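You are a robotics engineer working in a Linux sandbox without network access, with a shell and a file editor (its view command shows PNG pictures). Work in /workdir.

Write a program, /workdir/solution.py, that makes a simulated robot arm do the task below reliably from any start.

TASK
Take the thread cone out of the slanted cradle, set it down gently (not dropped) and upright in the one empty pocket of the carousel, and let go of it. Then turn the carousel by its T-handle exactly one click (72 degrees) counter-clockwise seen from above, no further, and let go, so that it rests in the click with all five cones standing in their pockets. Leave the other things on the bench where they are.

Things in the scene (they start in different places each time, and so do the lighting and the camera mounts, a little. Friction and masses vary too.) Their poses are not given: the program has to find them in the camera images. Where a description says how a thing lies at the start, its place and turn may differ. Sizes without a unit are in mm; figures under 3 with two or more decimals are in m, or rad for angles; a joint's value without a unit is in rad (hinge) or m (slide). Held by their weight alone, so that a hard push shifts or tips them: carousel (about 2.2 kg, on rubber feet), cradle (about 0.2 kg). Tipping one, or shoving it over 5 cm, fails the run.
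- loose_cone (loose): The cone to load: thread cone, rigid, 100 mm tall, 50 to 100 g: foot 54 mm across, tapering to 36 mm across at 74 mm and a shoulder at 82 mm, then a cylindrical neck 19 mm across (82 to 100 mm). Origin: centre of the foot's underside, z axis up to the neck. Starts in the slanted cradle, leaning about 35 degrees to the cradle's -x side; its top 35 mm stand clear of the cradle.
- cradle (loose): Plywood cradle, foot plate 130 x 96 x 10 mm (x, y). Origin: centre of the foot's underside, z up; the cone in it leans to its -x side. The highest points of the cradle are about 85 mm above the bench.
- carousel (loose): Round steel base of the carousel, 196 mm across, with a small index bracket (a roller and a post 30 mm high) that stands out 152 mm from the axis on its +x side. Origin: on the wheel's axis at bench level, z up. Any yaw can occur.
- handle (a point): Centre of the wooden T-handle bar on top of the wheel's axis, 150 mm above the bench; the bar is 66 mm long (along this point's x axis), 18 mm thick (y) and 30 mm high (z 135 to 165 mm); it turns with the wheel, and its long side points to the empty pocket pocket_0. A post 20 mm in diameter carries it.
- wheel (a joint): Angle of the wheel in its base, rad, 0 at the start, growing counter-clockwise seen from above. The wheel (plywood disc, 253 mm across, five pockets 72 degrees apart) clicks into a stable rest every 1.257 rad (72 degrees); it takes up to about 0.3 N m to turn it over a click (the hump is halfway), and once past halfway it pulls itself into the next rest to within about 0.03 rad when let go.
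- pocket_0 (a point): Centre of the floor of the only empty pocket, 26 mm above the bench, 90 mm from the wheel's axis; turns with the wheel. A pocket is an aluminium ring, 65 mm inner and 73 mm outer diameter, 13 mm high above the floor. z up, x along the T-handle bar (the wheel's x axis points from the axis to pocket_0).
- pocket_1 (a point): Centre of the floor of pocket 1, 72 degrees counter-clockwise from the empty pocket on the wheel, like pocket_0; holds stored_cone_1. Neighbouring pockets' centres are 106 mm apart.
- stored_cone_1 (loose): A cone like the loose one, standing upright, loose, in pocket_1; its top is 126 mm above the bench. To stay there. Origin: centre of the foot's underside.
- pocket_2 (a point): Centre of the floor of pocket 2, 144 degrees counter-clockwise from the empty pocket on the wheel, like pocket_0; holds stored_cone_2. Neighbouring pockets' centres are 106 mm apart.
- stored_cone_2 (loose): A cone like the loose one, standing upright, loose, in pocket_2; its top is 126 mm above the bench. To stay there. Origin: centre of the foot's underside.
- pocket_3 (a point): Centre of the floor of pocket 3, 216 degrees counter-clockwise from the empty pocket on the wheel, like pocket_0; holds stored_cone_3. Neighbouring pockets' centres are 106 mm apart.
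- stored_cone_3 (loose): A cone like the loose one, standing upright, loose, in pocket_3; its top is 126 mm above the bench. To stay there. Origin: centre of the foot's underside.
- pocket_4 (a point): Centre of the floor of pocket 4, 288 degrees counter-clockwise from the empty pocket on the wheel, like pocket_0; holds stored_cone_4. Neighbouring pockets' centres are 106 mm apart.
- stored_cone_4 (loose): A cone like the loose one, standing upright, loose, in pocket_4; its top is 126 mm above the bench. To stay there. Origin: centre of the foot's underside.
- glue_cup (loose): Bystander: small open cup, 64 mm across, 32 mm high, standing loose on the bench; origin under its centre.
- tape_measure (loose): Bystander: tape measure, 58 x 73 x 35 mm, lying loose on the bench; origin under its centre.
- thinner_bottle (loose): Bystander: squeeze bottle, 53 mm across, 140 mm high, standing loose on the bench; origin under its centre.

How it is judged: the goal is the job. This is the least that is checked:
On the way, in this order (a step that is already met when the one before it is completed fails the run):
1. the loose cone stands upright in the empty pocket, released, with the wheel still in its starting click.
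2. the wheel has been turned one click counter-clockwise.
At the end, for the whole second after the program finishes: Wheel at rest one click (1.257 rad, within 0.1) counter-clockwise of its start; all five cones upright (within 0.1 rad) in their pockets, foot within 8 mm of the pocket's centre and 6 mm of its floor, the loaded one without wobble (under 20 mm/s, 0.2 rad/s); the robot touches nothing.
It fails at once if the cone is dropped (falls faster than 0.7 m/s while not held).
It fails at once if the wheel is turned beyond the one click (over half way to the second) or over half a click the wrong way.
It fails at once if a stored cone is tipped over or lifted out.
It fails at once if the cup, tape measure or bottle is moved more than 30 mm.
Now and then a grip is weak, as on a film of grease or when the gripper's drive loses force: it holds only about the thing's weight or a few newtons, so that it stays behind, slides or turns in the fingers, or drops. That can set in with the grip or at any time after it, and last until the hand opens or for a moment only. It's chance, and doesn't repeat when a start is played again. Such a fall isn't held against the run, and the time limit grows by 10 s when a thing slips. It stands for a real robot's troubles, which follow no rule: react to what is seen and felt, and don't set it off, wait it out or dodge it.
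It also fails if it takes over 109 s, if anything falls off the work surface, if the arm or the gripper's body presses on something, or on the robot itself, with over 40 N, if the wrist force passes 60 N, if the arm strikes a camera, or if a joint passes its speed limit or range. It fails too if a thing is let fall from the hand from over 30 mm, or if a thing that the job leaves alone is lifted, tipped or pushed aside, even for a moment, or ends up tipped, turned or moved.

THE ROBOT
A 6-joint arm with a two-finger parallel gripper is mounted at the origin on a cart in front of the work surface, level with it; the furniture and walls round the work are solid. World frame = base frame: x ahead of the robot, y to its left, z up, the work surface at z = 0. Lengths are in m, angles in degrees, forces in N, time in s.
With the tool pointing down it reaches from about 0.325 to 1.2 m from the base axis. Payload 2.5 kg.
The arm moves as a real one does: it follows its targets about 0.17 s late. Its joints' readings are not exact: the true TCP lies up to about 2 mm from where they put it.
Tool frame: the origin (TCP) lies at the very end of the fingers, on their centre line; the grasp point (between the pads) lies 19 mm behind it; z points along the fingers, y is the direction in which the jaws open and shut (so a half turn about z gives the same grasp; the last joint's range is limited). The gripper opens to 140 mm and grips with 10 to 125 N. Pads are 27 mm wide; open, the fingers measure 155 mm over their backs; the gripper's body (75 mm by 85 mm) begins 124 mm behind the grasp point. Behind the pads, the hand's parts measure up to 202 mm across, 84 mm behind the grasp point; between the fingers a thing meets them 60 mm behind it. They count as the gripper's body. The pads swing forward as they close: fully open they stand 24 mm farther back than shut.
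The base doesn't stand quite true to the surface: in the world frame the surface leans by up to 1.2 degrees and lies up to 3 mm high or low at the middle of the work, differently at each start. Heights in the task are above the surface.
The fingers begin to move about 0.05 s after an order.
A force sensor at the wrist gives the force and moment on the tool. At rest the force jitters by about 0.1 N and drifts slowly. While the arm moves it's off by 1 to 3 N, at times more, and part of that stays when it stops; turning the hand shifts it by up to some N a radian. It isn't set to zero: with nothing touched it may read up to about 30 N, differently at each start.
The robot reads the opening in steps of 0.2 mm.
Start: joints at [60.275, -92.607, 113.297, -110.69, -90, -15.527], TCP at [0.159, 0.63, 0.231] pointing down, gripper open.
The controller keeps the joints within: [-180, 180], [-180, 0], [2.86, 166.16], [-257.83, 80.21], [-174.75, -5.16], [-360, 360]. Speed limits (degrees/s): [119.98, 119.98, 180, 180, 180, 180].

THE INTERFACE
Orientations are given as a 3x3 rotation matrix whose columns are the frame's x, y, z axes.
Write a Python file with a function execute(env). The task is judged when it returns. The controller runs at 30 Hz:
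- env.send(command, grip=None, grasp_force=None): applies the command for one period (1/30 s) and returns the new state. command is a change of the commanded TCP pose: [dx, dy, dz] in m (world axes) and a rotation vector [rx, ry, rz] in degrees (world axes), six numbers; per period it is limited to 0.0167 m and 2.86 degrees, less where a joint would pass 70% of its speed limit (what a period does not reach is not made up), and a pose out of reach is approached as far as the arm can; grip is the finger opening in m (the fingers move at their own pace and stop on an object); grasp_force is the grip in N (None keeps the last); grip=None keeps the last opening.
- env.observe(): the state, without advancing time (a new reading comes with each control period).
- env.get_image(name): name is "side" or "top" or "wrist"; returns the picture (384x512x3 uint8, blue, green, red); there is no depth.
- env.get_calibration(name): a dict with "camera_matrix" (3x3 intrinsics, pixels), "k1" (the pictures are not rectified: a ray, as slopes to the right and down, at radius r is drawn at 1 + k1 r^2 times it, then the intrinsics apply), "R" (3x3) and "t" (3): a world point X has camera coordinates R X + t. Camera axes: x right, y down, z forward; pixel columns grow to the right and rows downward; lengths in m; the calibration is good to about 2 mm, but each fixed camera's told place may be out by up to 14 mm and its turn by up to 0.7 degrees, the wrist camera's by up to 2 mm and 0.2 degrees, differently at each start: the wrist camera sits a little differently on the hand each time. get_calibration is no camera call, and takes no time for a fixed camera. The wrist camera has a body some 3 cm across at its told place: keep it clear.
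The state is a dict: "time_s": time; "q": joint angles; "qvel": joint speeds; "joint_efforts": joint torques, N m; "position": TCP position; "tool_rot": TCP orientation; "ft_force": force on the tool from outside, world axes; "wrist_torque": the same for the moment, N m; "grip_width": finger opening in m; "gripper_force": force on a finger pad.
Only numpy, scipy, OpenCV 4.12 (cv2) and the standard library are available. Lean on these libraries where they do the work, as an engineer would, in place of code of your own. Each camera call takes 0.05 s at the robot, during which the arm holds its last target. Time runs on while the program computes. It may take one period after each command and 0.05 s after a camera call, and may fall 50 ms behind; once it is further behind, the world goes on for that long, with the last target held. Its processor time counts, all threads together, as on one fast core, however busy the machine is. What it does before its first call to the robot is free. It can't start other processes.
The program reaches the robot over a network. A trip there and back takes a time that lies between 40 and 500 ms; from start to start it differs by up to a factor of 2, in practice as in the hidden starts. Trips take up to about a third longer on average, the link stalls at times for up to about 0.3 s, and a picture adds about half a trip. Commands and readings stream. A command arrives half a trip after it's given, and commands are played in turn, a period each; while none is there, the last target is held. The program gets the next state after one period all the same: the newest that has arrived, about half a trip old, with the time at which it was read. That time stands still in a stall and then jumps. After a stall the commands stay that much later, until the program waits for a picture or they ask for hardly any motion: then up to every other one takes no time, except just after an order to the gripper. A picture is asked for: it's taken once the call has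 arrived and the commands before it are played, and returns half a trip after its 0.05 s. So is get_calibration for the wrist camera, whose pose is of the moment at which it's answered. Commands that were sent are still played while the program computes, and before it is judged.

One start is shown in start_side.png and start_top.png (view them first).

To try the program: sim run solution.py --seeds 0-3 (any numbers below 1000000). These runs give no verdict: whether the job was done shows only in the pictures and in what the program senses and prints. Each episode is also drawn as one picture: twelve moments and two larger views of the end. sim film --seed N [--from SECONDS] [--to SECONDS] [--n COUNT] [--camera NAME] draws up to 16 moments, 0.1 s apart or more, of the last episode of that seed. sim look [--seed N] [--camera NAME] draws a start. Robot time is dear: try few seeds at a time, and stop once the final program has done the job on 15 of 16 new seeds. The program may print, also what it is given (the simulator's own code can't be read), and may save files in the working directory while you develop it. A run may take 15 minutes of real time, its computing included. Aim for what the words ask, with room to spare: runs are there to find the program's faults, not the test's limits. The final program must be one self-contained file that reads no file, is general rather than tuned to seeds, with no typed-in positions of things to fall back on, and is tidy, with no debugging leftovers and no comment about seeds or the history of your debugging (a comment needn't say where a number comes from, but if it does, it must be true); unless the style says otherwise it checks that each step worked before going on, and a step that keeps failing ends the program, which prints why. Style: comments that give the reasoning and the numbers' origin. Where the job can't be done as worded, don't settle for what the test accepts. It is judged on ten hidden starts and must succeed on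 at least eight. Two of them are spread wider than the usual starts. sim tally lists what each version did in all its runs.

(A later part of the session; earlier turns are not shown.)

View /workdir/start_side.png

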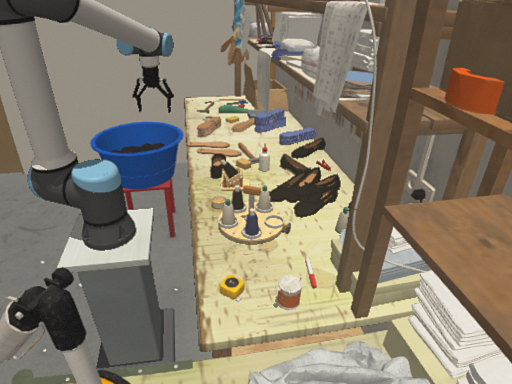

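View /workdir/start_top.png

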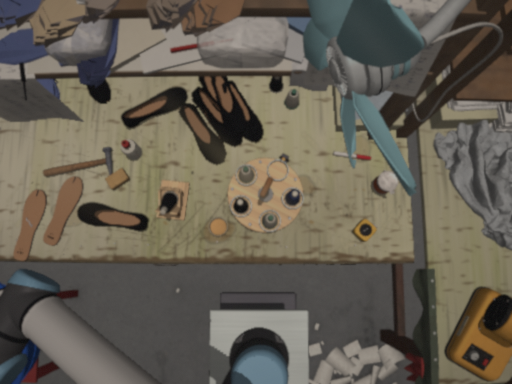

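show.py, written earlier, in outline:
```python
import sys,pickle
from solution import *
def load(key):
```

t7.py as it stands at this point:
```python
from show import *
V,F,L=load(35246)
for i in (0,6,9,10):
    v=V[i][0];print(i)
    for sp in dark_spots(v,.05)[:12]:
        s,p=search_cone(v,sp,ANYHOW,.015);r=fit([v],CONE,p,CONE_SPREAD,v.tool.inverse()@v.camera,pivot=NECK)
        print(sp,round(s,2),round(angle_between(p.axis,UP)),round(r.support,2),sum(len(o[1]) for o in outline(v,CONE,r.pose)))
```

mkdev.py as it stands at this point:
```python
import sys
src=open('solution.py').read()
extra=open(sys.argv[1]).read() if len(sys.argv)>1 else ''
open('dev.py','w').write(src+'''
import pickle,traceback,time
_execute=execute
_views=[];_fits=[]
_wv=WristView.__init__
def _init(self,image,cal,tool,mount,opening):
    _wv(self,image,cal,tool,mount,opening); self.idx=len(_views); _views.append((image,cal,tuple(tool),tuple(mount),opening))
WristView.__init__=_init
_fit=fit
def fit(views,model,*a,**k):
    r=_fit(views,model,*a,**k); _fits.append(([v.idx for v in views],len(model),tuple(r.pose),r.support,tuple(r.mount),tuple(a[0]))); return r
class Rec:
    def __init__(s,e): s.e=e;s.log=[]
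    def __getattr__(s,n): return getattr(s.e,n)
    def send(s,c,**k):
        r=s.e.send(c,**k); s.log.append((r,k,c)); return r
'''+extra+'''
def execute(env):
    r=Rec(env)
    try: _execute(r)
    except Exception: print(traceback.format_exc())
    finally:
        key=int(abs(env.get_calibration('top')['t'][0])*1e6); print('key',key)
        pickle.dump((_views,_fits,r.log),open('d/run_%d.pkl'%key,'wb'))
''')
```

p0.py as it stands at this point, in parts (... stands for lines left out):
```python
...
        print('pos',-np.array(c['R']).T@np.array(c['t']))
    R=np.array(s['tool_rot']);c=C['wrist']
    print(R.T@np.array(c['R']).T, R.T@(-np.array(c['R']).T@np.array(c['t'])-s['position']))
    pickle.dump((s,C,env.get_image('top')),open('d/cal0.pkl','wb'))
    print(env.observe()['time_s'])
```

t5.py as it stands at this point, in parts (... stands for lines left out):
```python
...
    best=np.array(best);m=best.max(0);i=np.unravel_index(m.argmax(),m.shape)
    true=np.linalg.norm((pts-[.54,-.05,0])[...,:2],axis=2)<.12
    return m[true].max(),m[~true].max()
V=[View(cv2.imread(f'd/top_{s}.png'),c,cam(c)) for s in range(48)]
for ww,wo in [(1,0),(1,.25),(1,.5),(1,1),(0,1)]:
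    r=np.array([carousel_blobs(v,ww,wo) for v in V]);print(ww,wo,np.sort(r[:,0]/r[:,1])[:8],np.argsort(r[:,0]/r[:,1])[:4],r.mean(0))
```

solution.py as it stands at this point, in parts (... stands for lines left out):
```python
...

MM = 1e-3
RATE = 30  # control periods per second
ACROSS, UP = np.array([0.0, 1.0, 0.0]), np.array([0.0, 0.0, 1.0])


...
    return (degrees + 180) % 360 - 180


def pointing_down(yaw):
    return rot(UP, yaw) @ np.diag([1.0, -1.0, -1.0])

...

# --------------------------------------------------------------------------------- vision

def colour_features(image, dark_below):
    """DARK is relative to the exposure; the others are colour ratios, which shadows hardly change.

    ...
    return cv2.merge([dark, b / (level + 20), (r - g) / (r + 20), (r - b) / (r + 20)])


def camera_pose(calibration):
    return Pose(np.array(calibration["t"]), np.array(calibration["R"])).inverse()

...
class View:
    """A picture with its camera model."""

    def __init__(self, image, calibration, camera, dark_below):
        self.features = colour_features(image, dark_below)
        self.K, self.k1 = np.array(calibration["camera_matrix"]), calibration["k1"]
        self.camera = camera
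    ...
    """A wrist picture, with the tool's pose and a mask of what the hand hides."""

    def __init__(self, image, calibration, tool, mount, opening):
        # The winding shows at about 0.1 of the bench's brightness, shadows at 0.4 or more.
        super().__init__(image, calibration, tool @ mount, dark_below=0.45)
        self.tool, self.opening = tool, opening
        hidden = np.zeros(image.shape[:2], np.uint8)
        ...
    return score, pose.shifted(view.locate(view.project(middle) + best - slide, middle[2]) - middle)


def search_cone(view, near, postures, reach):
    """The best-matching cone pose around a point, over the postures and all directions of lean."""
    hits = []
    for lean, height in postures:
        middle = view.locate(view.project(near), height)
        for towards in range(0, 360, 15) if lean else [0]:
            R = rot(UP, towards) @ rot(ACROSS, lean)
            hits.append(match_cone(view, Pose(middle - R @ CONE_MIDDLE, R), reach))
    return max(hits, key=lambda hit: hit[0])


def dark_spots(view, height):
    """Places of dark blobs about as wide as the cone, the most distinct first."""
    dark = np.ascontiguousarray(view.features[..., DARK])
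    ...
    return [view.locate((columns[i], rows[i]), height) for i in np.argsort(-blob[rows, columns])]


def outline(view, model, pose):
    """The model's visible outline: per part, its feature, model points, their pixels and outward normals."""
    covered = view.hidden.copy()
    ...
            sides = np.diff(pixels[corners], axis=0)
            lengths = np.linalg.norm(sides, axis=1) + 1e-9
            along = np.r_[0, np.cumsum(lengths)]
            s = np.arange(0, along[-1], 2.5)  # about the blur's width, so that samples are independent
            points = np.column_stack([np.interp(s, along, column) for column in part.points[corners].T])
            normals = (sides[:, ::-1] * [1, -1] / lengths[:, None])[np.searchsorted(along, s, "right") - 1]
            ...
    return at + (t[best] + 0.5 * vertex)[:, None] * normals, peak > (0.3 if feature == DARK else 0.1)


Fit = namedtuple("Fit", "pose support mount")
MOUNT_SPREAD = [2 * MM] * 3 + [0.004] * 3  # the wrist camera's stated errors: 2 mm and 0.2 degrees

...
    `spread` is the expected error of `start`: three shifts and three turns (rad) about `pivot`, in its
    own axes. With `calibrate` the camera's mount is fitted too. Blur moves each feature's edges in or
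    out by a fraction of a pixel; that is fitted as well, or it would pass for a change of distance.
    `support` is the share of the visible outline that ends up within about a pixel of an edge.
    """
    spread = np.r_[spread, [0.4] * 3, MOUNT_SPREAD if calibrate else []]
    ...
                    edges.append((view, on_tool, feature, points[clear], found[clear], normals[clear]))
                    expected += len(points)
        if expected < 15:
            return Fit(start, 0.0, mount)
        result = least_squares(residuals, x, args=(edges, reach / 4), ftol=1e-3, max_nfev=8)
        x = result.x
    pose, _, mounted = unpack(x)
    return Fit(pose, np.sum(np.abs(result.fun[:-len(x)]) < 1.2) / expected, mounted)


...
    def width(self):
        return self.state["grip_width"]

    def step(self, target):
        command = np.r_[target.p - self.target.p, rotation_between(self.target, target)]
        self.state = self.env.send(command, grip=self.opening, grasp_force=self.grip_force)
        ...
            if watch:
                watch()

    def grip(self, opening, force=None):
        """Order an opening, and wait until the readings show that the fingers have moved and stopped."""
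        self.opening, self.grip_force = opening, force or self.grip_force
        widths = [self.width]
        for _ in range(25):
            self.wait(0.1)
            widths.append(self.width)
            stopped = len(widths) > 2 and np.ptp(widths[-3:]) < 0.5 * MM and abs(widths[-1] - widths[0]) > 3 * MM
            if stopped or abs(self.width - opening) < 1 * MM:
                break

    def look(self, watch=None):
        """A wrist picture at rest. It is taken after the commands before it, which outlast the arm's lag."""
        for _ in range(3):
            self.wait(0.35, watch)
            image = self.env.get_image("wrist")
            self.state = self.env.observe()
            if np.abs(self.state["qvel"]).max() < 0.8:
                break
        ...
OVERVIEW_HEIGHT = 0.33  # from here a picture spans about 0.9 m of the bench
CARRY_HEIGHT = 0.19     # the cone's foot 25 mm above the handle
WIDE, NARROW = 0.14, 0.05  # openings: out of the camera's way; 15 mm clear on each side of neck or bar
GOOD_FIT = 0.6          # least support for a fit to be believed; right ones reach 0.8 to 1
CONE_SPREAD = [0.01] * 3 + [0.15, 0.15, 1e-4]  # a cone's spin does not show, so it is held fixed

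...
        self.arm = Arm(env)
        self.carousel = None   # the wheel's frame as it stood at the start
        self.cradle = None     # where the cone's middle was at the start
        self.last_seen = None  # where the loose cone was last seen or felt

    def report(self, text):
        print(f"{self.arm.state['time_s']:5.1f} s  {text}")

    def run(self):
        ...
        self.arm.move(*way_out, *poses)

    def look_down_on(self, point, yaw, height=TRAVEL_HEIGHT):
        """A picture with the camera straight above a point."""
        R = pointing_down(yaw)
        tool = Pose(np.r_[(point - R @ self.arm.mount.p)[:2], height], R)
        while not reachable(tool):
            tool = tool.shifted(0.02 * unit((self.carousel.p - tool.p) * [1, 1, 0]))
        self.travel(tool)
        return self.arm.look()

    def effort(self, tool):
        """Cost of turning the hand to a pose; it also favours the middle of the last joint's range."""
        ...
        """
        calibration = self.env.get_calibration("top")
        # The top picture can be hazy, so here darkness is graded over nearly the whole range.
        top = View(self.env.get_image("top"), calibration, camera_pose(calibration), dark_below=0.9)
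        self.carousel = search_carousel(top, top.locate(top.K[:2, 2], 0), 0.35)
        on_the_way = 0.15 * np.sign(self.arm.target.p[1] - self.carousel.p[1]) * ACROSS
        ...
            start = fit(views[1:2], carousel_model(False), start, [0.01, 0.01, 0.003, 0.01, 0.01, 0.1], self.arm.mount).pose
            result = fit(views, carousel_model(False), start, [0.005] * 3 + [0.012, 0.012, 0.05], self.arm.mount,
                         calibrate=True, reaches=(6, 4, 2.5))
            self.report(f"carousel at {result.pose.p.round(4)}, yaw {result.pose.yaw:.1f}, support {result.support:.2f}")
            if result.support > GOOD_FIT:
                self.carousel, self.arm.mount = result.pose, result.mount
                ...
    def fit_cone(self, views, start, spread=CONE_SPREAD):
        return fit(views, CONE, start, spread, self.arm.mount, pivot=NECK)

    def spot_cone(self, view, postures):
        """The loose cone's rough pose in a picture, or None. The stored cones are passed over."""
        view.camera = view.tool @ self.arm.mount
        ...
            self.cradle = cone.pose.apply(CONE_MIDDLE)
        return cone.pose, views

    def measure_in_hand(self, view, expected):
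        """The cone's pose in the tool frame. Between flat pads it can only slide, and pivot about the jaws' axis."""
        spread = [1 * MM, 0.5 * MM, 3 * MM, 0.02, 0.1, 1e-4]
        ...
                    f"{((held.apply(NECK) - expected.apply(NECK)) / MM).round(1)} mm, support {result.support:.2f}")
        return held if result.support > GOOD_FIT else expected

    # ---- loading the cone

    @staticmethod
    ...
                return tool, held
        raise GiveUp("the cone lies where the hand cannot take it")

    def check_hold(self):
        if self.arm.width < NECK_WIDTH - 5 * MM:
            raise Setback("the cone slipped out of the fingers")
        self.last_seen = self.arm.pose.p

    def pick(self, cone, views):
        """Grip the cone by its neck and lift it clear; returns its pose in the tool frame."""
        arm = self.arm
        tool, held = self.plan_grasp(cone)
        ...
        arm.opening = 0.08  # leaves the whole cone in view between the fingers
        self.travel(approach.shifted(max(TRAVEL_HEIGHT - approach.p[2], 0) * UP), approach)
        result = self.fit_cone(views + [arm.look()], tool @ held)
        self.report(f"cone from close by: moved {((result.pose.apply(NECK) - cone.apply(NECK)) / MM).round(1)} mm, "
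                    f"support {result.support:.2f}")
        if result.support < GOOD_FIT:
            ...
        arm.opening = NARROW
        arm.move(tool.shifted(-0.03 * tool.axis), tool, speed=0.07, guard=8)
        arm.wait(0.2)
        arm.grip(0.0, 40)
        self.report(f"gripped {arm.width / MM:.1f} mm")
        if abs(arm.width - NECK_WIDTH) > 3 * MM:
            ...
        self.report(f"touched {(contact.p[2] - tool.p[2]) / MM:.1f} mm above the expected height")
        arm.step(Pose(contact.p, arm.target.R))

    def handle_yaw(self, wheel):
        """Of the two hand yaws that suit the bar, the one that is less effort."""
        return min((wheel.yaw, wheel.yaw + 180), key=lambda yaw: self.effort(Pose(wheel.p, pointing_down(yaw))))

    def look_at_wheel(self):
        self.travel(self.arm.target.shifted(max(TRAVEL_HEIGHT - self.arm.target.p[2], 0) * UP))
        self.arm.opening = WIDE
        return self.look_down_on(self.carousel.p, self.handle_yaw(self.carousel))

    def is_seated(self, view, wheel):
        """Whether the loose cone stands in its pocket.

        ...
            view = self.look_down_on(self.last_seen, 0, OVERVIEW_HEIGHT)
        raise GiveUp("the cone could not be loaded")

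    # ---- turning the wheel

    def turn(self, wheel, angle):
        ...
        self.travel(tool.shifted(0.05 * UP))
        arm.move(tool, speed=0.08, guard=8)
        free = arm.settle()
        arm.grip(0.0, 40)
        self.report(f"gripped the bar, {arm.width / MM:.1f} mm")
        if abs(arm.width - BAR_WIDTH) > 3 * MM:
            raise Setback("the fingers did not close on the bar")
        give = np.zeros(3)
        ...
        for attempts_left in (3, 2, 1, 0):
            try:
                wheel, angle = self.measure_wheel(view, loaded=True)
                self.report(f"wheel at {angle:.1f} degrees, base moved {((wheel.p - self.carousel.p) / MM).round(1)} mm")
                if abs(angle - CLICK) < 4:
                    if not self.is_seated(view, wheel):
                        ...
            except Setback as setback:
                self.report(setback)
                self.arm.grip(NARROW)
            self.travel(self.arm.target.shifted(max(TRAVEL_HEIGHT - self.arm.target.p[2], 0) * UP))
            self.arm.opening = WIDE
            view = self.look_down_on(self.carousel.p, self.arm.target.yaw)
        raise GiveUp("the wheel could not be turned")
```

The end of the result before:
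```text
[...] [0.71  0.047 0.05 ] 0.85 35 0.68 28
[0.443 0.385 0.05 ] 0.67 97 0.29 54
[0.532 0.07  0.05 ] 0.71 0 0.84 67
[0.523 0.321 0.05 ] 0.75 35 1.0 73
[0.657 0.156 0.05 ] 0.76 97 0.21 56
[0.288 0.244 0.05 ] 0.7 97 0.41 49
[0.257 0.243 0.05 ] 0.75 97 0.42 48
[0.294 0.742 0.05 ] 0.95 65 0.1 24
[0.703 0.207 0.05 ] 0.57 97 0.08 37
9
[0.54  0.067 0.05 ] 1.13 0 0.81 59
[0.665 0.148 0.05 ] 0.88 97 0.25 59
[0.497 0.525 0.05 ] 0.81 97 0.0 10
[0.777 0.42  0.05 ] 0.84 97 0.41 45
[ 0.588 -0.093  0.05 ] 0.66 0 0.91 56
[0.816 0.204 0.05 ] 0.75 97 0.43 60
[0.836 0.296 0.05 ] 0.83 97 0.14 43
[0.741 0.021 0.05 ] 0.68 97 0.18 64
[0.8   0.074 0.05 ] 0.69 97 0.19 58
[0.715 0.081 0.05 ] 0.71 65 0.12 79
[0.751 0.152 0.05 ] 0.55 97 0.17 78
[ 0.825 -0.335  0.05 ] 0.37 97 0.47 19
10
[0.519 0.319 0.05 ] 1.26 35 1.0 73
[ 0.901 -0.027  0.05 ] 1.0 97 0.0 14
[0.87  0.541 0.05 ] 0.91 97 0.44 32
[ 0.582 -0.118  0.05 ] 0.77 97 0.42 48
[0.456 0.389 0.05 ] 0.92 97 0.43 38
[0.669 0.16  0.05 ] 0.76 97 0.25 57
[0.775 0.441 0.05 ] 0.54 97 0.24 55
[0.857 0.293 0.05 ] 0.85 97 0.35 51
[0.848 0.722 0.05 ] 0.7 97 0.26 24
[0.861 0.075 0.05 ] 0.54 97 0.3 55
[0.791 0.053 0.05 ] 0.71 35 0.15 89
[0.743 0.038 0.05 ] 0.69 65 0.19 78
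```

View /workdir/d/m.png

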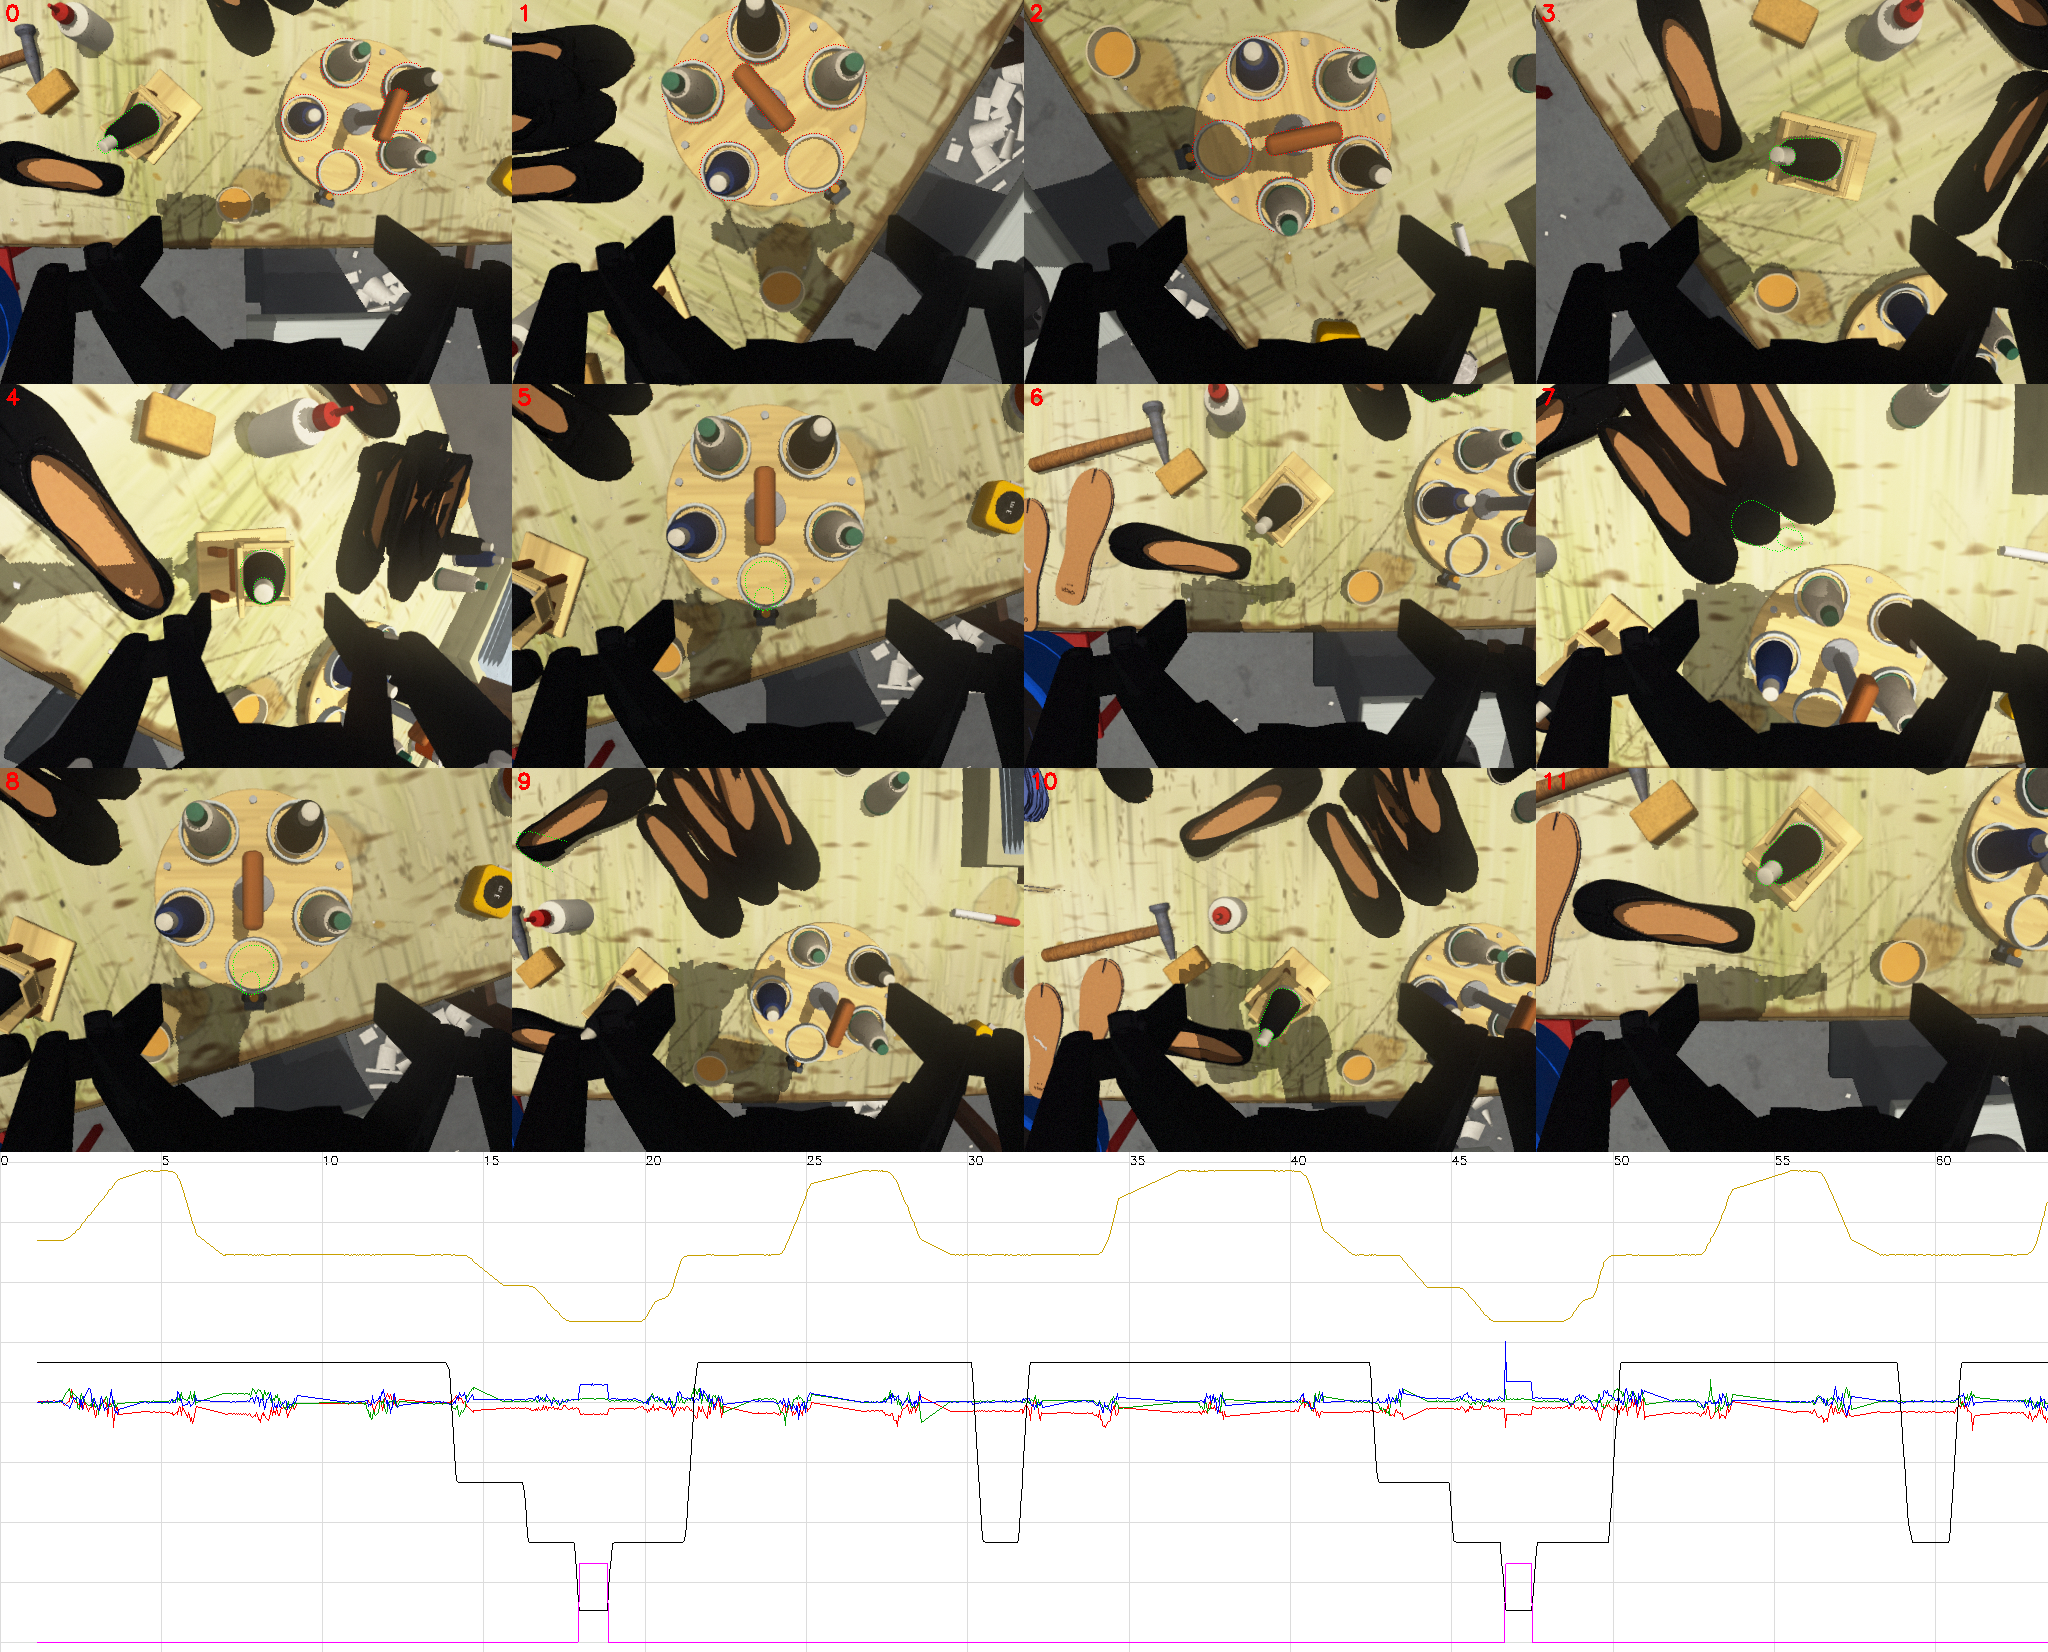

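```bash
cd /workdir; python3 - <<'E'
import re
s=open('solution.py').read()
def rep(a,b):
    global s
    assert s.count(a)==1,(s.count(a),a); s=s.replace(a,b)
def block(start,end,new):
    global s
    i=s.index(start);j=s.index(end,i); s=s[:i]+new+s[j:]
block("def colour_features","def camera_pose",'''def colour_features(image, dark_range):
    """DARK is 1 at the darkest level nearby and fades out over `dark_range` of the bench's brightness.

    A local black level is needed because glare on the lens greys parts of the picture. The other
    features are colour ratios, which shadows hardly change; the 20 grey levels added to their
    denominators keep noise in black areas from counting as colour.
    """
    b, g, r = cv2.split(image.astype(np.float32))
    level = np.maximum(r, g)
    relative = level / np.percentile(level[::4, ::4], 75)
    black = cv2.erode(cv2.blur(relative, (5, 5)), np.ones((41, 41), np.uint8))
    black = cv2.blur(np.minimum(black, 0.3), (21, 21)) + 0.08  # 0.08 covers shading and noise
    dark = np.clip(1 - (relative - black) / dark_range, 0, 1)
    return cv2.merge([dark, b / (level + 20), (r - g) / (r + 20), (r - b) / (r + 20)])


''')
rep("camera, dark_below):\n        self.features = colour_features(image, dark_below)","camera, dark_range):\n        self.features = colour_features(image, dark_range)")
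rep("""        # The winding shows at about 0.1 of the bench's brightness, shadows at 0.4 or more.
""","""        # The winding shows at about 0.1 of the bench's brightness, shadows at about 0.4.
""")
rep("dark_below=0.45","dark_range=0.25");rep("dark_below=0.9","dark_range=0.7")
block("def search_cone","def dark_spots",'''def search_cone(view, near, postures, reach):
    """For each posture, the best (score, pose) around a point, over all directions of lean."""
    for lean, height in postures:
        middle = view.locate(view.project(near), height)
        axes = [rot(UP, towards) @ rot(ACROSS, lean) for towards in (range(0, 360, 15) if lean else [0])]
        yield max((match_cone(view, Pose(middle - R @ CONE_MIDDLE, R), reach) for R in axes), key=lambda hit: hit[0])


''')
rep('Fit = namedtuple("Fit", "pose support mount")','Fit = namedtuple("Fit", "pose support length mount")')
rep("return Fit(start, 0.0, mount)","return Fit(start, 0.0, 0.0, mount)")
rep("/ expected, mounted)","/ expected, expected * EDGE_SPACING, mounted)")
rep("    `support` is the share of the visible outline that ends up within about a pixel of an edge.","    `support` is the share of the visible outline, `length` pixels long, within about a pixel of an edge.")
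rep("s = np.arange(0, along[-1], 2.5)  # about the blur's width, so that samples are independent","s = np.arange(0, along[-1], EDGE_SPACING)")
rep("def outline(view","EDGE_SPACING = 2.5  # pixels; about the blur's width, so that samples along an edge are independent\n\n\ndef outline(view")
block("    def grip(self","    def look(",'''    def grip(self, opening, force=None):
        """Open or close at 80 mm/s, as the fingers' own pace knocks; wait until they are seen to have stopped."""
        self.grip_force = force or self.grip_force
        start = self.width
        for self.opening in np.linspace(start, opening, 2 + int(abs(opening - start) / 0.08 * RATE))[1:]:
            self.step(self.target)
        width, since = self.width, self.time
        for _ in range(2 * RATE):
            self.step(self.target)
            if abs(self.width - width) > 0.3 * MM:
                width, since = self.width, self.time
            # By the readings' own clock, which stands still while the link stalls.
            stopped = self.time - since > 0.15 and abs(self.width - start) > 5 * MM
            if stopped or abs(self.width - opening) < 1 * MM:
                break

''')
rep('''    def step(self, target):''','''    @property
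    def time(self):
        return self.state["time_s"]

    def step(self, target):''')
rep("self.arm.state['time_s']","self.arm.time")
rep("""        self.last_seen = None  # where the loose cone was last seen or felt
""","""        self.last_seen = None  # where the loose cone was last seen or felt
        self.held = None       # the cone's pose in the tool frame, while it is gripped
""")
block("    def spot_cone","    def measure_in_hand",'''    def best_cone(self, view, spots, postures, reach):
        """The best-fitting cone at any of the spots, or None.

        Shoe tips fit a piece of its outline, so at least 0.17 m must show; end-on, the whole is 0.22 m.
        """
        hits = sorted((hit for spot in spots for hit in search_cone(view, spot, postures, reach)), key=lambda hit: -hit[0])
        fits = [self.fit_cone([view], pose) for score, pose in hits[:6] if score > 0.7]
        fits = [f for f in fits if f.support > 0.7 and f.length > 0.17 * view.pixels_per_metre(f.pose.p)]
        return max(fits, key=lambda f: f.support).pose if fits else None

    def spot_cone(self, view, postures):
        """The loose cone's rough pose in a picture, or None. The stored cones are passed over."""
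        view.camera = view.tool @ self.arm.mount
        stored = [view.locate(pixel, 0.05) for pixel in view.project(self.carousel.apply(POCKETS[1:] + CONE_MIDDLE))]
        spots = [spot for spot in dark_spots(view, 0.05) if np.linalg.norm(stored - spot, axis=1).min() > 0.03]
        if self.cradle is not None:  # It fell on the way; cones far off that way are the workshop's own.
            way = np.linspace(self.cradle, self.carousel.p, 10)
            spots = [spot for spot in spots if np.linalg.norm(way - spot, axis=1).min() < 0.3]
        return self.best_cone(view, spots[:6], postures, 0.015)

    def find_cone(self, overview=None):
        """Search for the loose cone; returns its pose and the pictures that show it."""
        if self.cradle is None:
            postures, centre = IN_CRADLE, self.carousel.p
            side = 0.3 * np.sign(overview.camera.p[1] - centre[1]) * ACROSS
            offsets = [side, side + 0.12 * AHEAD, side - 0.12 * AHEAD, -0.7 * side]
        else:
            postures, centre = ANYHOW, self.last_seen
            offsets = [np.zeros(3), -0.12 * AHEAD, 0.12 * AHEAD, 0.2 * ACROSS, -0.2 * ACROSS]
        others = (self.look_down_on(centre + offset, 0, OVERVIEW_HEIGHT) for offset in offsets)
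        for view in itertools.chain([overview] if overview else [], others):
            rough = self.spot_cone(view, postures)
            if rough is None:
                continue
            # One picture leaves the distance unsure; a closer one from aside settles it.
            middle = rough.apply(CONE_MIDDLE)
            close = self.look_down_on(middle + 0.05 * unit((middle - view.camera.p) * [1, 1, 0]), self.arm.target.yaw)
            rough = self.best_cone(close, [middle], postures, 0.025) or rough
            cone = self.fit_cone([view, close], rough)
            self.report(f"cone at {in_mm(cone.pose.p)}, leaning {angle_between(cone.pose.axis, UP):.1f} degrees, "
                        f"support {cone.support:.2f}")
            if cone.support > GOOD_FIT:
                self.last_seen = cone.pose.apply(CONE_MIDDLE)
                if self.cradle is None:
                    self.cradle = self.last_seen
                return cone.pose, [view, close]
        raise GiveUp("the loose cone is nowhere to be seen")

''')
rep("ACROSS, UP = np.array([0.0, 1.0, 0.0]), np.array([0.0, 0.0, 1.0])","AHEAD, ACROSS, UP = np.eye(3)")
rep("def pointing_down",'''def in_mm(v):
    return "({:.1f}, {:.1f}, {:.1f}) mm".format(*v / MM)


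def pointing_down''')
rep("{result.pose.p.round(4)}","{in_mm(result.pose.p)}")
rep("{((result.pose.apply(NECK) - cone.apply(NECK)) / MM).round(1)} mm","{in_mm(result.pose.apply(NECK) - cone.apply(NECK))}")
rep("{((wheel.p - self.carousel.p) / MM).round(1)} mm","{in_mm(wheel.p - self.carousel.p)}")
block("    def measure_in_hand","    # ---- loading",'''    def measure_in_hand(self):
        """Update the held cone's pose from a picture; returns the angle by which it has swung.

        Between flat pads it can only slide, and pivot about the jaws' axis.
        """
        view, expected = self.arm.look(self.check_hold), self.held
        self.check_hold()
        spread = [1 * MM, 0.5 * MM, 3 * MM, 0.02, 0.1, 1e-4]
        result = self.fit_cone([view], view.tool @ expected, spread)
        if result.support < 0.8:
            others = [self.fit_cone([view], view.tool @ expected.turned(rot(ACROSS, swing), NECK), spread)
                      for swing in range(-60, 61, 8)]
            result = max([result, *others], key=lambda f: f.support ** 2 * f.length)
        held = view.tool.inverse() @ result.pose
        self.report(f"in hand: swung {angle_between(held.axis, expected.axis):.1f} degrees, neck moved "
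                    f"{in_mm(held.apply(NECK) - expected.apply(NECK))}, support {result.support:.2f}")
        if result.support > GOOD_FIT:
            self.held = held
        return angle_between(self.held.axis, expected.axis)

''')
block("    def check_hold","    def pick",'''    def grips(self, thickness):
        """Whether the fingers stand on something this thick; under load they read up to 4 mm less."""
        return -6 * MM < self.arm.width - thickness < 3 * MM

    def check_hold(self):
        if self.arm.width < NECK_WIDTH / 2:
            self.held = None
            raise Setback("the cone slipped out of the fingers")
        self.last_seen = self.arm.pose.p

''')
rep('''lift it clear; returns its pose in the tool frame."""''','''lift it clear."""''')
block("        arm.grip(0.0, 40)\n        self.report(f\"gripped {arm","    def handle_yaw",'''        lying = angle_between(result.pose.axis, UP) >= 50
        arm.grip(0.0, FIRM if lying else LIGHT)
        self.report(f"gripped {arm.width / MM:.1f} mm")
        if not self.grips(NECK_WIDTH):
            raise Setback("the fingers did not close on the neck")
        self.held = held
        # Out along its axis, past the cradle's low walls; a lying cone goes straight up.
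        arm.move(tool.shifted(0.05 * (UP if lying else result.pose.axis) + 0.01 * UP), speed=0.12, watch=self.check_hold)
        if lying:
            self.measure_in_hand()

    def place(self):
        """Carry the cone to the pocket, line it up by sight, lower it by touch and let go."""
        arm = self.arm
        tool = self.plan_setting_down(self.held)
        if tool is None:
            raise GiveUp("the hand cannot stand the cone in the pocket as it is held")
        lifted = arm.target.shifted((CARRY_HEIGHT - (arm.target @ self.held).p[2] - 0.02) * UP)
        arm.move(lifted, tool.shifted((CARRY_HEIGHT - POCKETS[0, 2]) * UP), watch=self.check_hold)
        arm.grip_force = LIGHT
        arm.move(tool.shifted(0.03 * UP), speed=0.2, guard=8, watch=self.check_hold)  # foot 17 mm above the ring
        if self.measure_in_hand() > 12:
            raise Setback("the cone has swung too far to be righted here")
        cone = arm.target @ self.held
        righting = Rotation.align_vectors([self.carousel.axis], [cone.axis])[0].as_matrix()
        self.touch_down(Pose(self.carousel.apply(POCKETS[0]), righting @ cone.R) @ self.held.inverse())
        arm.grip(NARROW)
        self.held = None

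    def touch_down(self, tool):
        """Lower the cone until the floor pushes back; `tool` is the pose at which that is expected."""
        arm = self.arm
        # Stop and check at the depth of the grip, 14 mm. Had the cone dropped into the pocket by
        # then, the shut fingers would go on to ram its top; from there on it cannot fall out.
        arm.move(tool.shifted(0.022 * UP), tool.shifted(0.014 * UP), speed=0.05, guard=8, watch=self.check_hold)
        free = arm.settle(self.check_hold)
        arm.move(tool.shifted(2.5 * MM * UP), speed=0.02, guard=8, watch=self.check_hold)
        # The contact is about 10 N/mm stiff and is felt up to 0.7 s late: 1.5 mm/s keeps it near 10 N.
        while arm.force[2] - free[2] < 2.0:
            if arm.target.p[2] < tool.p[2] - 12 * MM:
                raise Setback("the pocket's floor was not felt")
            arm.step(arm.target.shifted(-1.5 * MM / RATE * UP))
            self.check_hold()
        contact = arm.pose.p
        self.report(f"touched down {(contact[2] - tool.p[2]) / MM:+.1f} mm from the expected height")
        arm.step(Pose(contact, arm.target.R))
        arm.wait(0.2)

''')
block("    def look_at_wheel","    def is_seated",'''    def look_at_wheel(self, yaw):
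        return self.look_down_on(self.carousel.p, yaw)

''')
rep('''        """A picture with the camera straight above a point."""''','''        """A picture with the camera straight above a point, and the fingers out of its way."""''')
rep("""        self.travel(tool)
        return self.arm.look()""","""        self.travel(tool)
        self.arm.opening = WIDE
        return self.arm.look()""")
block("    def load(","    # ---- turning",'''    def load(self, overview):
        """Get the cone into the pocket; returns the picture of the wheel that shows it there."""
        for _ in range(5):
            try:
                if self.held is None:
                    self.pick(*self.find_cone(overview))
                self.place()
            except Setback as setback:
                self.report(setback)
                self.arm.settle()
                if self.held is not None and self.arm.width > NECK_WIDTH / 2:
                    continue  # Still in hand: it must not be let go in the air.
                self.held = None
                self.arm.grip(NARROW)
            finally:
                overview = None
            if np.linalg.norm((self.last_seen - self.carousel.apply(POCKETS[0]))[:2]) < 0.05:
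                view = self.look_down_on(self.carousel.p, self.handle_yaw(self.carousel))
                if self.is_seated(view, self.carousel):
                    return view
        raise GiveUp("the cone could not be loaded")

''')
block("    def look_at_wheel","    def is_seated","")
rep("""            self.travel(self.arm.target.shifted(max(TRAVEL_HEIGHT - self.arm.target.p[2], 0) * UP))
            self.arm.opening = WIDE
""","")
rep("arm.grip(0.0, 40)","arm.grip(0.0, FIRM)")
rep("if abs(arm.width - BAR_WIDTH) > 3 * MM:","if not self.grips(BAR_WIDTH):")
rep("GOOD_FIT = 0.6 ","""# Grip forces. LIGHT is 20 times the cone's weight, yet lets the neck slide before the wrist is
# overloaded. FIRM is for moments: 0.3 N m across 27 mm pads takes 11 N.
LIGHT, FIRM = 20.0, 40.0
GOOD_FIT = 0.6 """)
open('solution.py','w').write(s)
E
cat > t7.py <<'E'
from show import *
import time
V,F,L=load(35246)
for i in (0,6,9,10):
    v=V[i][0];print(i)
    for sp in dark_spots(v,.05)[:8]:
      print(sp,end=' ')
      for s,p in search_cone(v,sp,ANYHOW,.015):
        r=fit([v],CONE,p,CONE_SPREAD,v.tool.inverse()@v.camera,pivot=NECK)
        print(f'| {s:.2f} {r.support:.2f} {r.length/v.pixels_per_metre(r.pose.p):.2f}',end=' ')
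      print()
_,C,_=pickle.load(open('d/cal0.pkl','rb'));c=C['top']
for s in range(48):
    top=View(cv2.imread(f'd/top_{s}.png'),c,camera_pose(c),.7);p=search_carousel(top,top.locate(top.K[:2,2],0),.35);print(s,p.p[:2],round(p.yaw),end='; ')
E
python3 t7.py; python3 mkdev.py; sim run dev.py --seeds 1,2,3
```

```text
0
[0.525 0.324 0.05 ] | 1.27 0.89 0.31 | 0.70 0.64 0.27 | 1.22 0.88 0.31 | 1.19 0.71 0.19 | 1.28 0.72 0.21 
[ 0.588 -0.102  0.05 ] | 0.84 0.28 0.28 | 0.99 0.77 0.28 | 0.86 0.47 0.33 | 1.00 0.70 0.17 | 1.01 0.63 0.18 
[0.438 0.377 0.05 ] | 0.83 0.31 0.29 | 0.71 0.45 0.26 | 0.78 0.25 0.32 | 0.88 0.24 0.20 | 0.83 0.18 0.23 
[0.53  0.073 0.05 ] | 0.74 0.35 0.29 | 1.16 0.78 0.26 | 0.67 0.36 0.28 | 0.67 0.24 0.30 | 0.64 0.23 0.30 
[0.47  0.568 0.05 ] | 0.83 0.15 0.14 | 0.26 0.30 0.13 | 0.82 0.21 0.14 | 0.91 0.14 0.08 | 0.90 0.21 0.07 
[0.703 0.083 0.05 ] | 0.58 0.21 0.15 | 0.38 0.69 0.06 | 0.75 0.13 0.14 | 0.72 0.19 0.11 | 0.71 0.23 0.10 
[0.647 0.146 0.05 ] | 0.82 0.25 0.29 | 0.38 0.33 0.27 | 0.89 0.23 0.31 | 0.89 0.15 0.23 | 0.89 0.20 0.26 
[ 0.226 -0.01   0.05 ] | 0.78 0.34 0.17 | 0.72 0.28 0.12 | 0.73 0.18 0.15 | 0.72 0.00 0.00 | 0.72 0.00 0.06 
6
[0.526 0.318 0.05 ] | 1.25 1.00 0.28 | 0.68 0.45 0.24 | 1.05 1.00 0.28 | 1.08 0.64 0.21 | 1.07 0.60 0.21 
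[0.532 0.068 0.05 ] | 0.88 0.37 0.28 | 1.07 0.81 0.27 | 0.92 0.40 0.29 | 0.96 0.63 0.19 | 0.98 0.45 0.21 
[0.472 0.564 0.05 ] | 0.95 0.30 0.28 | 0.76 0.27 0.28 | 0.94 0.26 0.30 | 0.97 0.32 0.30 | 0.99 0.30 0.29 
[0.708 0.082 0.05 ] | 0.74 0.68 0.10 | 0.24 0.68 0.08 | 0.84 0.68 0.08 | 0.75 0.34 0.11 | 0.78 0.38 0.11 
[ 0.583 -0.09   0.05 ] | 0.84 0.95 0.07 | 0.36 1.00 0.08 | 0.77 0.40 0.16 | 0.82 0.34 0.13 | 0.84 0.26 0.14 
[0.71  0.047 0.05 ] | 0.85 0.68 0.10 | 0.74 0.00 0.00 | 0.86 0.68 0.08 | 0.78 0.00 0.00 | 0.78 0.00 0.00 
[0.647 0.159 0.05 ] | 0.85 0.17 0.30 | 0.67 0.25 0.29 | 0.89 0.22 0.29 | 0.92 0.19 0.22 | 0.92 0.17 0.21 
[0.611 0.022 0.05 ] | 0.67 0.27 0.28 | 0.57 0.40 0.29 | 0.67 0.37 0.24 | 0.72 0.34 0.14 | 0.70 0.30 0.17 
9
[ 0.588 -0.095  0.05 ] | 0.90 0.33 0.28 | 1.07 0.93 0.23 | 0.83 0.35 0.29 | 0.89 0.74 0.13 | 0.85 0.63 0.15 
[0.54  0.066 0.05 ] | 0.83 0.37 0.27 | 1.24 0.82 0.26 | 0.74 0.30 0.29 | 0.81 0.44 0.18 | 0.82 0.40 0.20 
[ 0.572 -0.37   0.05 ] | 0.70 0.67 0.07 | 0.40 0.62 0.09 | 0.67 0.00 0.00 | 0.72 0.00 0.00 | 0.72 0.00 0.00 
[0.428 0.112 0.05 ] | 0.68 0.14 0.15 | 0.58 0.19 0.14 | 0.71 0.05 0.25 | 0.77 0.12 0.07 | 0.78 0.09 0.09 
[0.663 0.144 0.05 ] | 0.90 0.25 0.31 | 0.41 0.31 0.27 | 0.88 0.15 0.30 | 0.89 0.15 0.22 | 0.89 0.24 0.22 
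[0.497 0.525 0.05 ] | 0.73 0.30 0.08 | 0.29 0.38 0.07 | 0.78 0.00 0.00 | 0.79 0.23 0.17 | 0.78 0.00 0.00 
[0.777 0.419 0.05 ] | 0.62 0.19 0.26 | 0.57 0.27 0.20 | 0.71 0.29 0.19 | 0.79 0.42 0.16 | 0.79 0.41 0.16 
[0.74  0.015 0.05 ] | 0.84 0.26 0.31 | 0.43 0.27 0.27 | 0.86 0.21 0.30 | 0.85 0.15 0.22 | 0.85 0.20 0.28 
10
[0.519 0.319 0.05 ] | 1.27 1.00 0.30 | 0.70 0.65 0.27 | 1.27 1.00 0.31 | 1.20 0.85 0.19 | 1.24 0.86 0.20 
[ 0.901 -0.026  0.05 ] | 0.83 0.42 0.09 | 0.96 1.00 0.06 | 0.90 0.94 0.06 | 1.01 0.00 0.00 | 1.02 0.59 0.06 
[ 0.841 -0.084  0.05 ] | 0.72 0.68 0.08 | 0.54 0.77 0.09 | 0.66 0.23 0.18 | 0.78 0.24 0.13 | 0.75 0.19 0.13 
[ 0.586 -0.1    0.05 ] | 0.90 0.79 0.12 | 0.57 1.00 0.13 | 0.82 0.43 0.21 | 0.96 0.29 0.10 | 0.91 0.35 0.12 
[0.869 0.539 0.05 ] | 0.89 0.51 0.14 | 0.50 0.57 0.18 | 0.91 0.46 0.14 | 0.91 0.17 0.17 | 0.92 0.31 0.13 
[0.664 0.163 0.05 ] | 0.93 0.18 0.31 | 0.61 0.20 0.26 | 0.91 0.23 0.30 | 0.94 0.27 0.21 | 0.96 0.31 0.22 
[0.775 0.442 0.05 ] | 0.62 0.31 0.27 | 0.42 0.41 0.26 | 0.67 0.19 0.30 | 0.75 0.33 0.21 | 0.71 0.22 0.22 
[0.458 0.391 0.05 ] | 0.70 0.37 0.21 | 0.66 0.59 0.18 | 0.81 0.31 0.26 | 0.93 0.36 0.17 | 0.91 0.40 0.16 
0 [ 0.547 -0.108] -174; 1 [0.563 0.   ] 162; 2 [ 0.555 -0.088] -147; 3 [ 0.539 -0.096] 27; 4 [ 0.551 -0.052] -147; 5 [ 0.563 -0.028] -75; 6 [ 0.559 -0.072] -45; 7 [0.567 0.004] -99; 8 [ 0.539 -0.004] 102; 9 [ 0.563 -0.104] 99; 10 [ 0.571 -0.064] -129; 11 [ 0.511 -0.076] -168; 12 [0.539 0.   ] -117; 13 [ 0.579 -0.028] -87; 14 [ 0.555 -0.076] 129; 15 [ 0.563 -0.036] -162; 16 [ 0.559 -0.076] -57; 17 [ 0.575 -0.104] -45; 18 [ 0.547 -0.048] -150; 19 [ 0.543 -0.008] -159; 20 [ 0.543 -0.052] 9; 21 [ 0.535 -0.036] -150; 22 [ 0.527 -0.1  ] 54; 23 [ 0.567 -0.032] -141; 24 [ 0.551 -0.088] 3; 25 [ 0.539 -0.108] -45; 26 [ 0.539 -0.084] 78; 27 [ 0.563 -0.064] -66; 28 [0.551 0.   ] -168; 29 [ 0.515 -0.064] -84; 30 [ 0.539 -0.072] 30; 31 [ 0.555 -0.092] -9; 32 [ 0.531 -0.04 ] -66; 33 [ 0.523 -0.064] -87; 34 [ 0.539 -0.016] 57;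 35 [ 0.535 -0.064] 159; 36 [ 0.511 -0.084] -33; 37 [ 0.547 -0.052] 72; 38 [ 0.527 -0.104] 48; 39 [ 0.567 -0.072] -69; 40 [ 0.543 -0.064] -156; 41 [ 0.543 -0.032] 117; 42 [ 0.531 -0.06 ] 69; 43 [ 0.567 -0.112] 123; 44 [ 0.531 -0.096] 171; 45 [ 0.539 -0.06 ] 111; 46 [ 0.583 -0.124] 42; 47 [ 0.567 -0.044] -141; seed 1: ran (45.98 s, 0.72 s of it while the program computed)
  peaks (forces smoothed over 0.04 s; joint_speed as a share of its limit): {'wrist_N': 8.78, 'joint_speed': 0.55}
  printed:
     10.1 s  carousel at (531.7, -25.3, -0.3) mm, yaw 161.3, support 0.97
     13.3 s  cone at (535.3, 309.7, 43.0) mm, leaning 32.8 degrees, support 0.95
     15.7 s  cone from close by: moved (-0.7, 0.2, -0.3) mm, support 0.84
     18.5 s  gripped 17.2 mm
     23.5 s  in hand: swung 1.8 degrees, neck moved (-0.6, -0.0, 1.3) mm, support 0.95
     28.8 s  touched down -0.2 mm from the expected height
     33.1 s  in the pocket: 0.8 mm off centre, leaning 1.4, support 0.99
     33.1 s  wheel at 0.2 degrees, base moved (0.1, 0.0, 0.3) mm
     37.1 s  gripped the bar, 16.3 mm
     44.2 s  wheel at 71.8 degrees, base moved (0.1, -0.1, 0.3) mm
     44.2 s  in the pocket: 1.4 mm off centre, leaning 1.2, support 0.94
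     44.2 s  done: the cone is loaded and the wheel rests one click on
    key 35246
seed 2: ran (43.98 s, 0.71 s of it while the program computed)
  peaks (forces smoothed over 0.04 s; joint_speed as a share of its limit): {'wrist_N': 13.48, 'joint_speed': 0.59}
  printed:
     10.1 s  carousel at (521.7, -97.2, -3.1) mm, yaw -147.0, support 0.99
     13.2 s  cone at (484.2, 186.6, 42.6) mm, leaning 32.5 degrees, support 0.98
     15.7 s  cone from close by: moved (-0.4, 0.1, 2.2) mm, support 0.85
     18.4 s  gripped 17.2 mm
     23.6 s  in hand: swung 1.4 degrees, neck moved (-0.8, 0.0, -1.3) mm, support 0.96
     26.8 s  touched down +3.2 mm from the expected height
     31.1 s  in the pocket: 0.8 mm off centre, leaning 1.4, support 0.95
     31.1 s  wheel at 0.2 degrees, base moved (0.2, -0.0, 0.3) mm
     35.1 s  gripped the bar, 16.3 mm
     42.3 s  wheel at 71.7 degrees, base moved (0.2, -0.3, 0.3) mm
     42.3 s  in the pocket: 0.6 mm off centre, leaning 1.4, support 0.98
     42.3 s  done: the cone is loaded and the wheel rests one click on
    key 39308
seed 3: ran (42.78 s, 0.98 s of it while the program computed)
  peaks (forces smoothed over 0.04 s; joint_speed as a share of its limit): {'wrist_N': 11.89, 'joint_speed': 0.55}
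  printed:
      9.3 s  carousel at (514.8, -104.0, -4.2) mm, yaw 29.4, support 0.96
     12.6 s  cone at (490.5, 244.8, 41.6) mm, leaning 33.6 degrees, support 0.92
     14.9 s  cone from close by: moved (-0.6, 0.3, -0.2) mm, support 0.80
     17.5 s  gripped 17.2 mm
     22.5 s  in hand: swung 1.8 degrees, neck moved (-0.4, -0.1, 0.9) mm, support 0.98
     26.8 s  touched down +0.7 mm from the expected height
     30.8 s  in the pocket: 3.3 mm off centre, leaning 0.9, support 0.99
     30.8 s  wheel at -0.2 degrees, base moved (-0.0, -0.1, 0.1) mm
     34.4 s  gripped the bar, 16.3 mm
     41.2 s  wheel at 71.8 degrees, base moved (0.1, -0.1, -0.0) mm
     41.2 s  in the pocket: 3.4 mm off centre, leaning 1.1, support 0.96
     41.2 s  done: the cone is loaded and the wheel rests one click on
    key 20300
seed 1 drawn, picture: /workdir/pics/film_8_1.png
seed 2 drawn, picture: /workdir/pics/film_8_2.png
seed 3 drawn, picture: /workdir/pics/film_8_3.png
3 run
```

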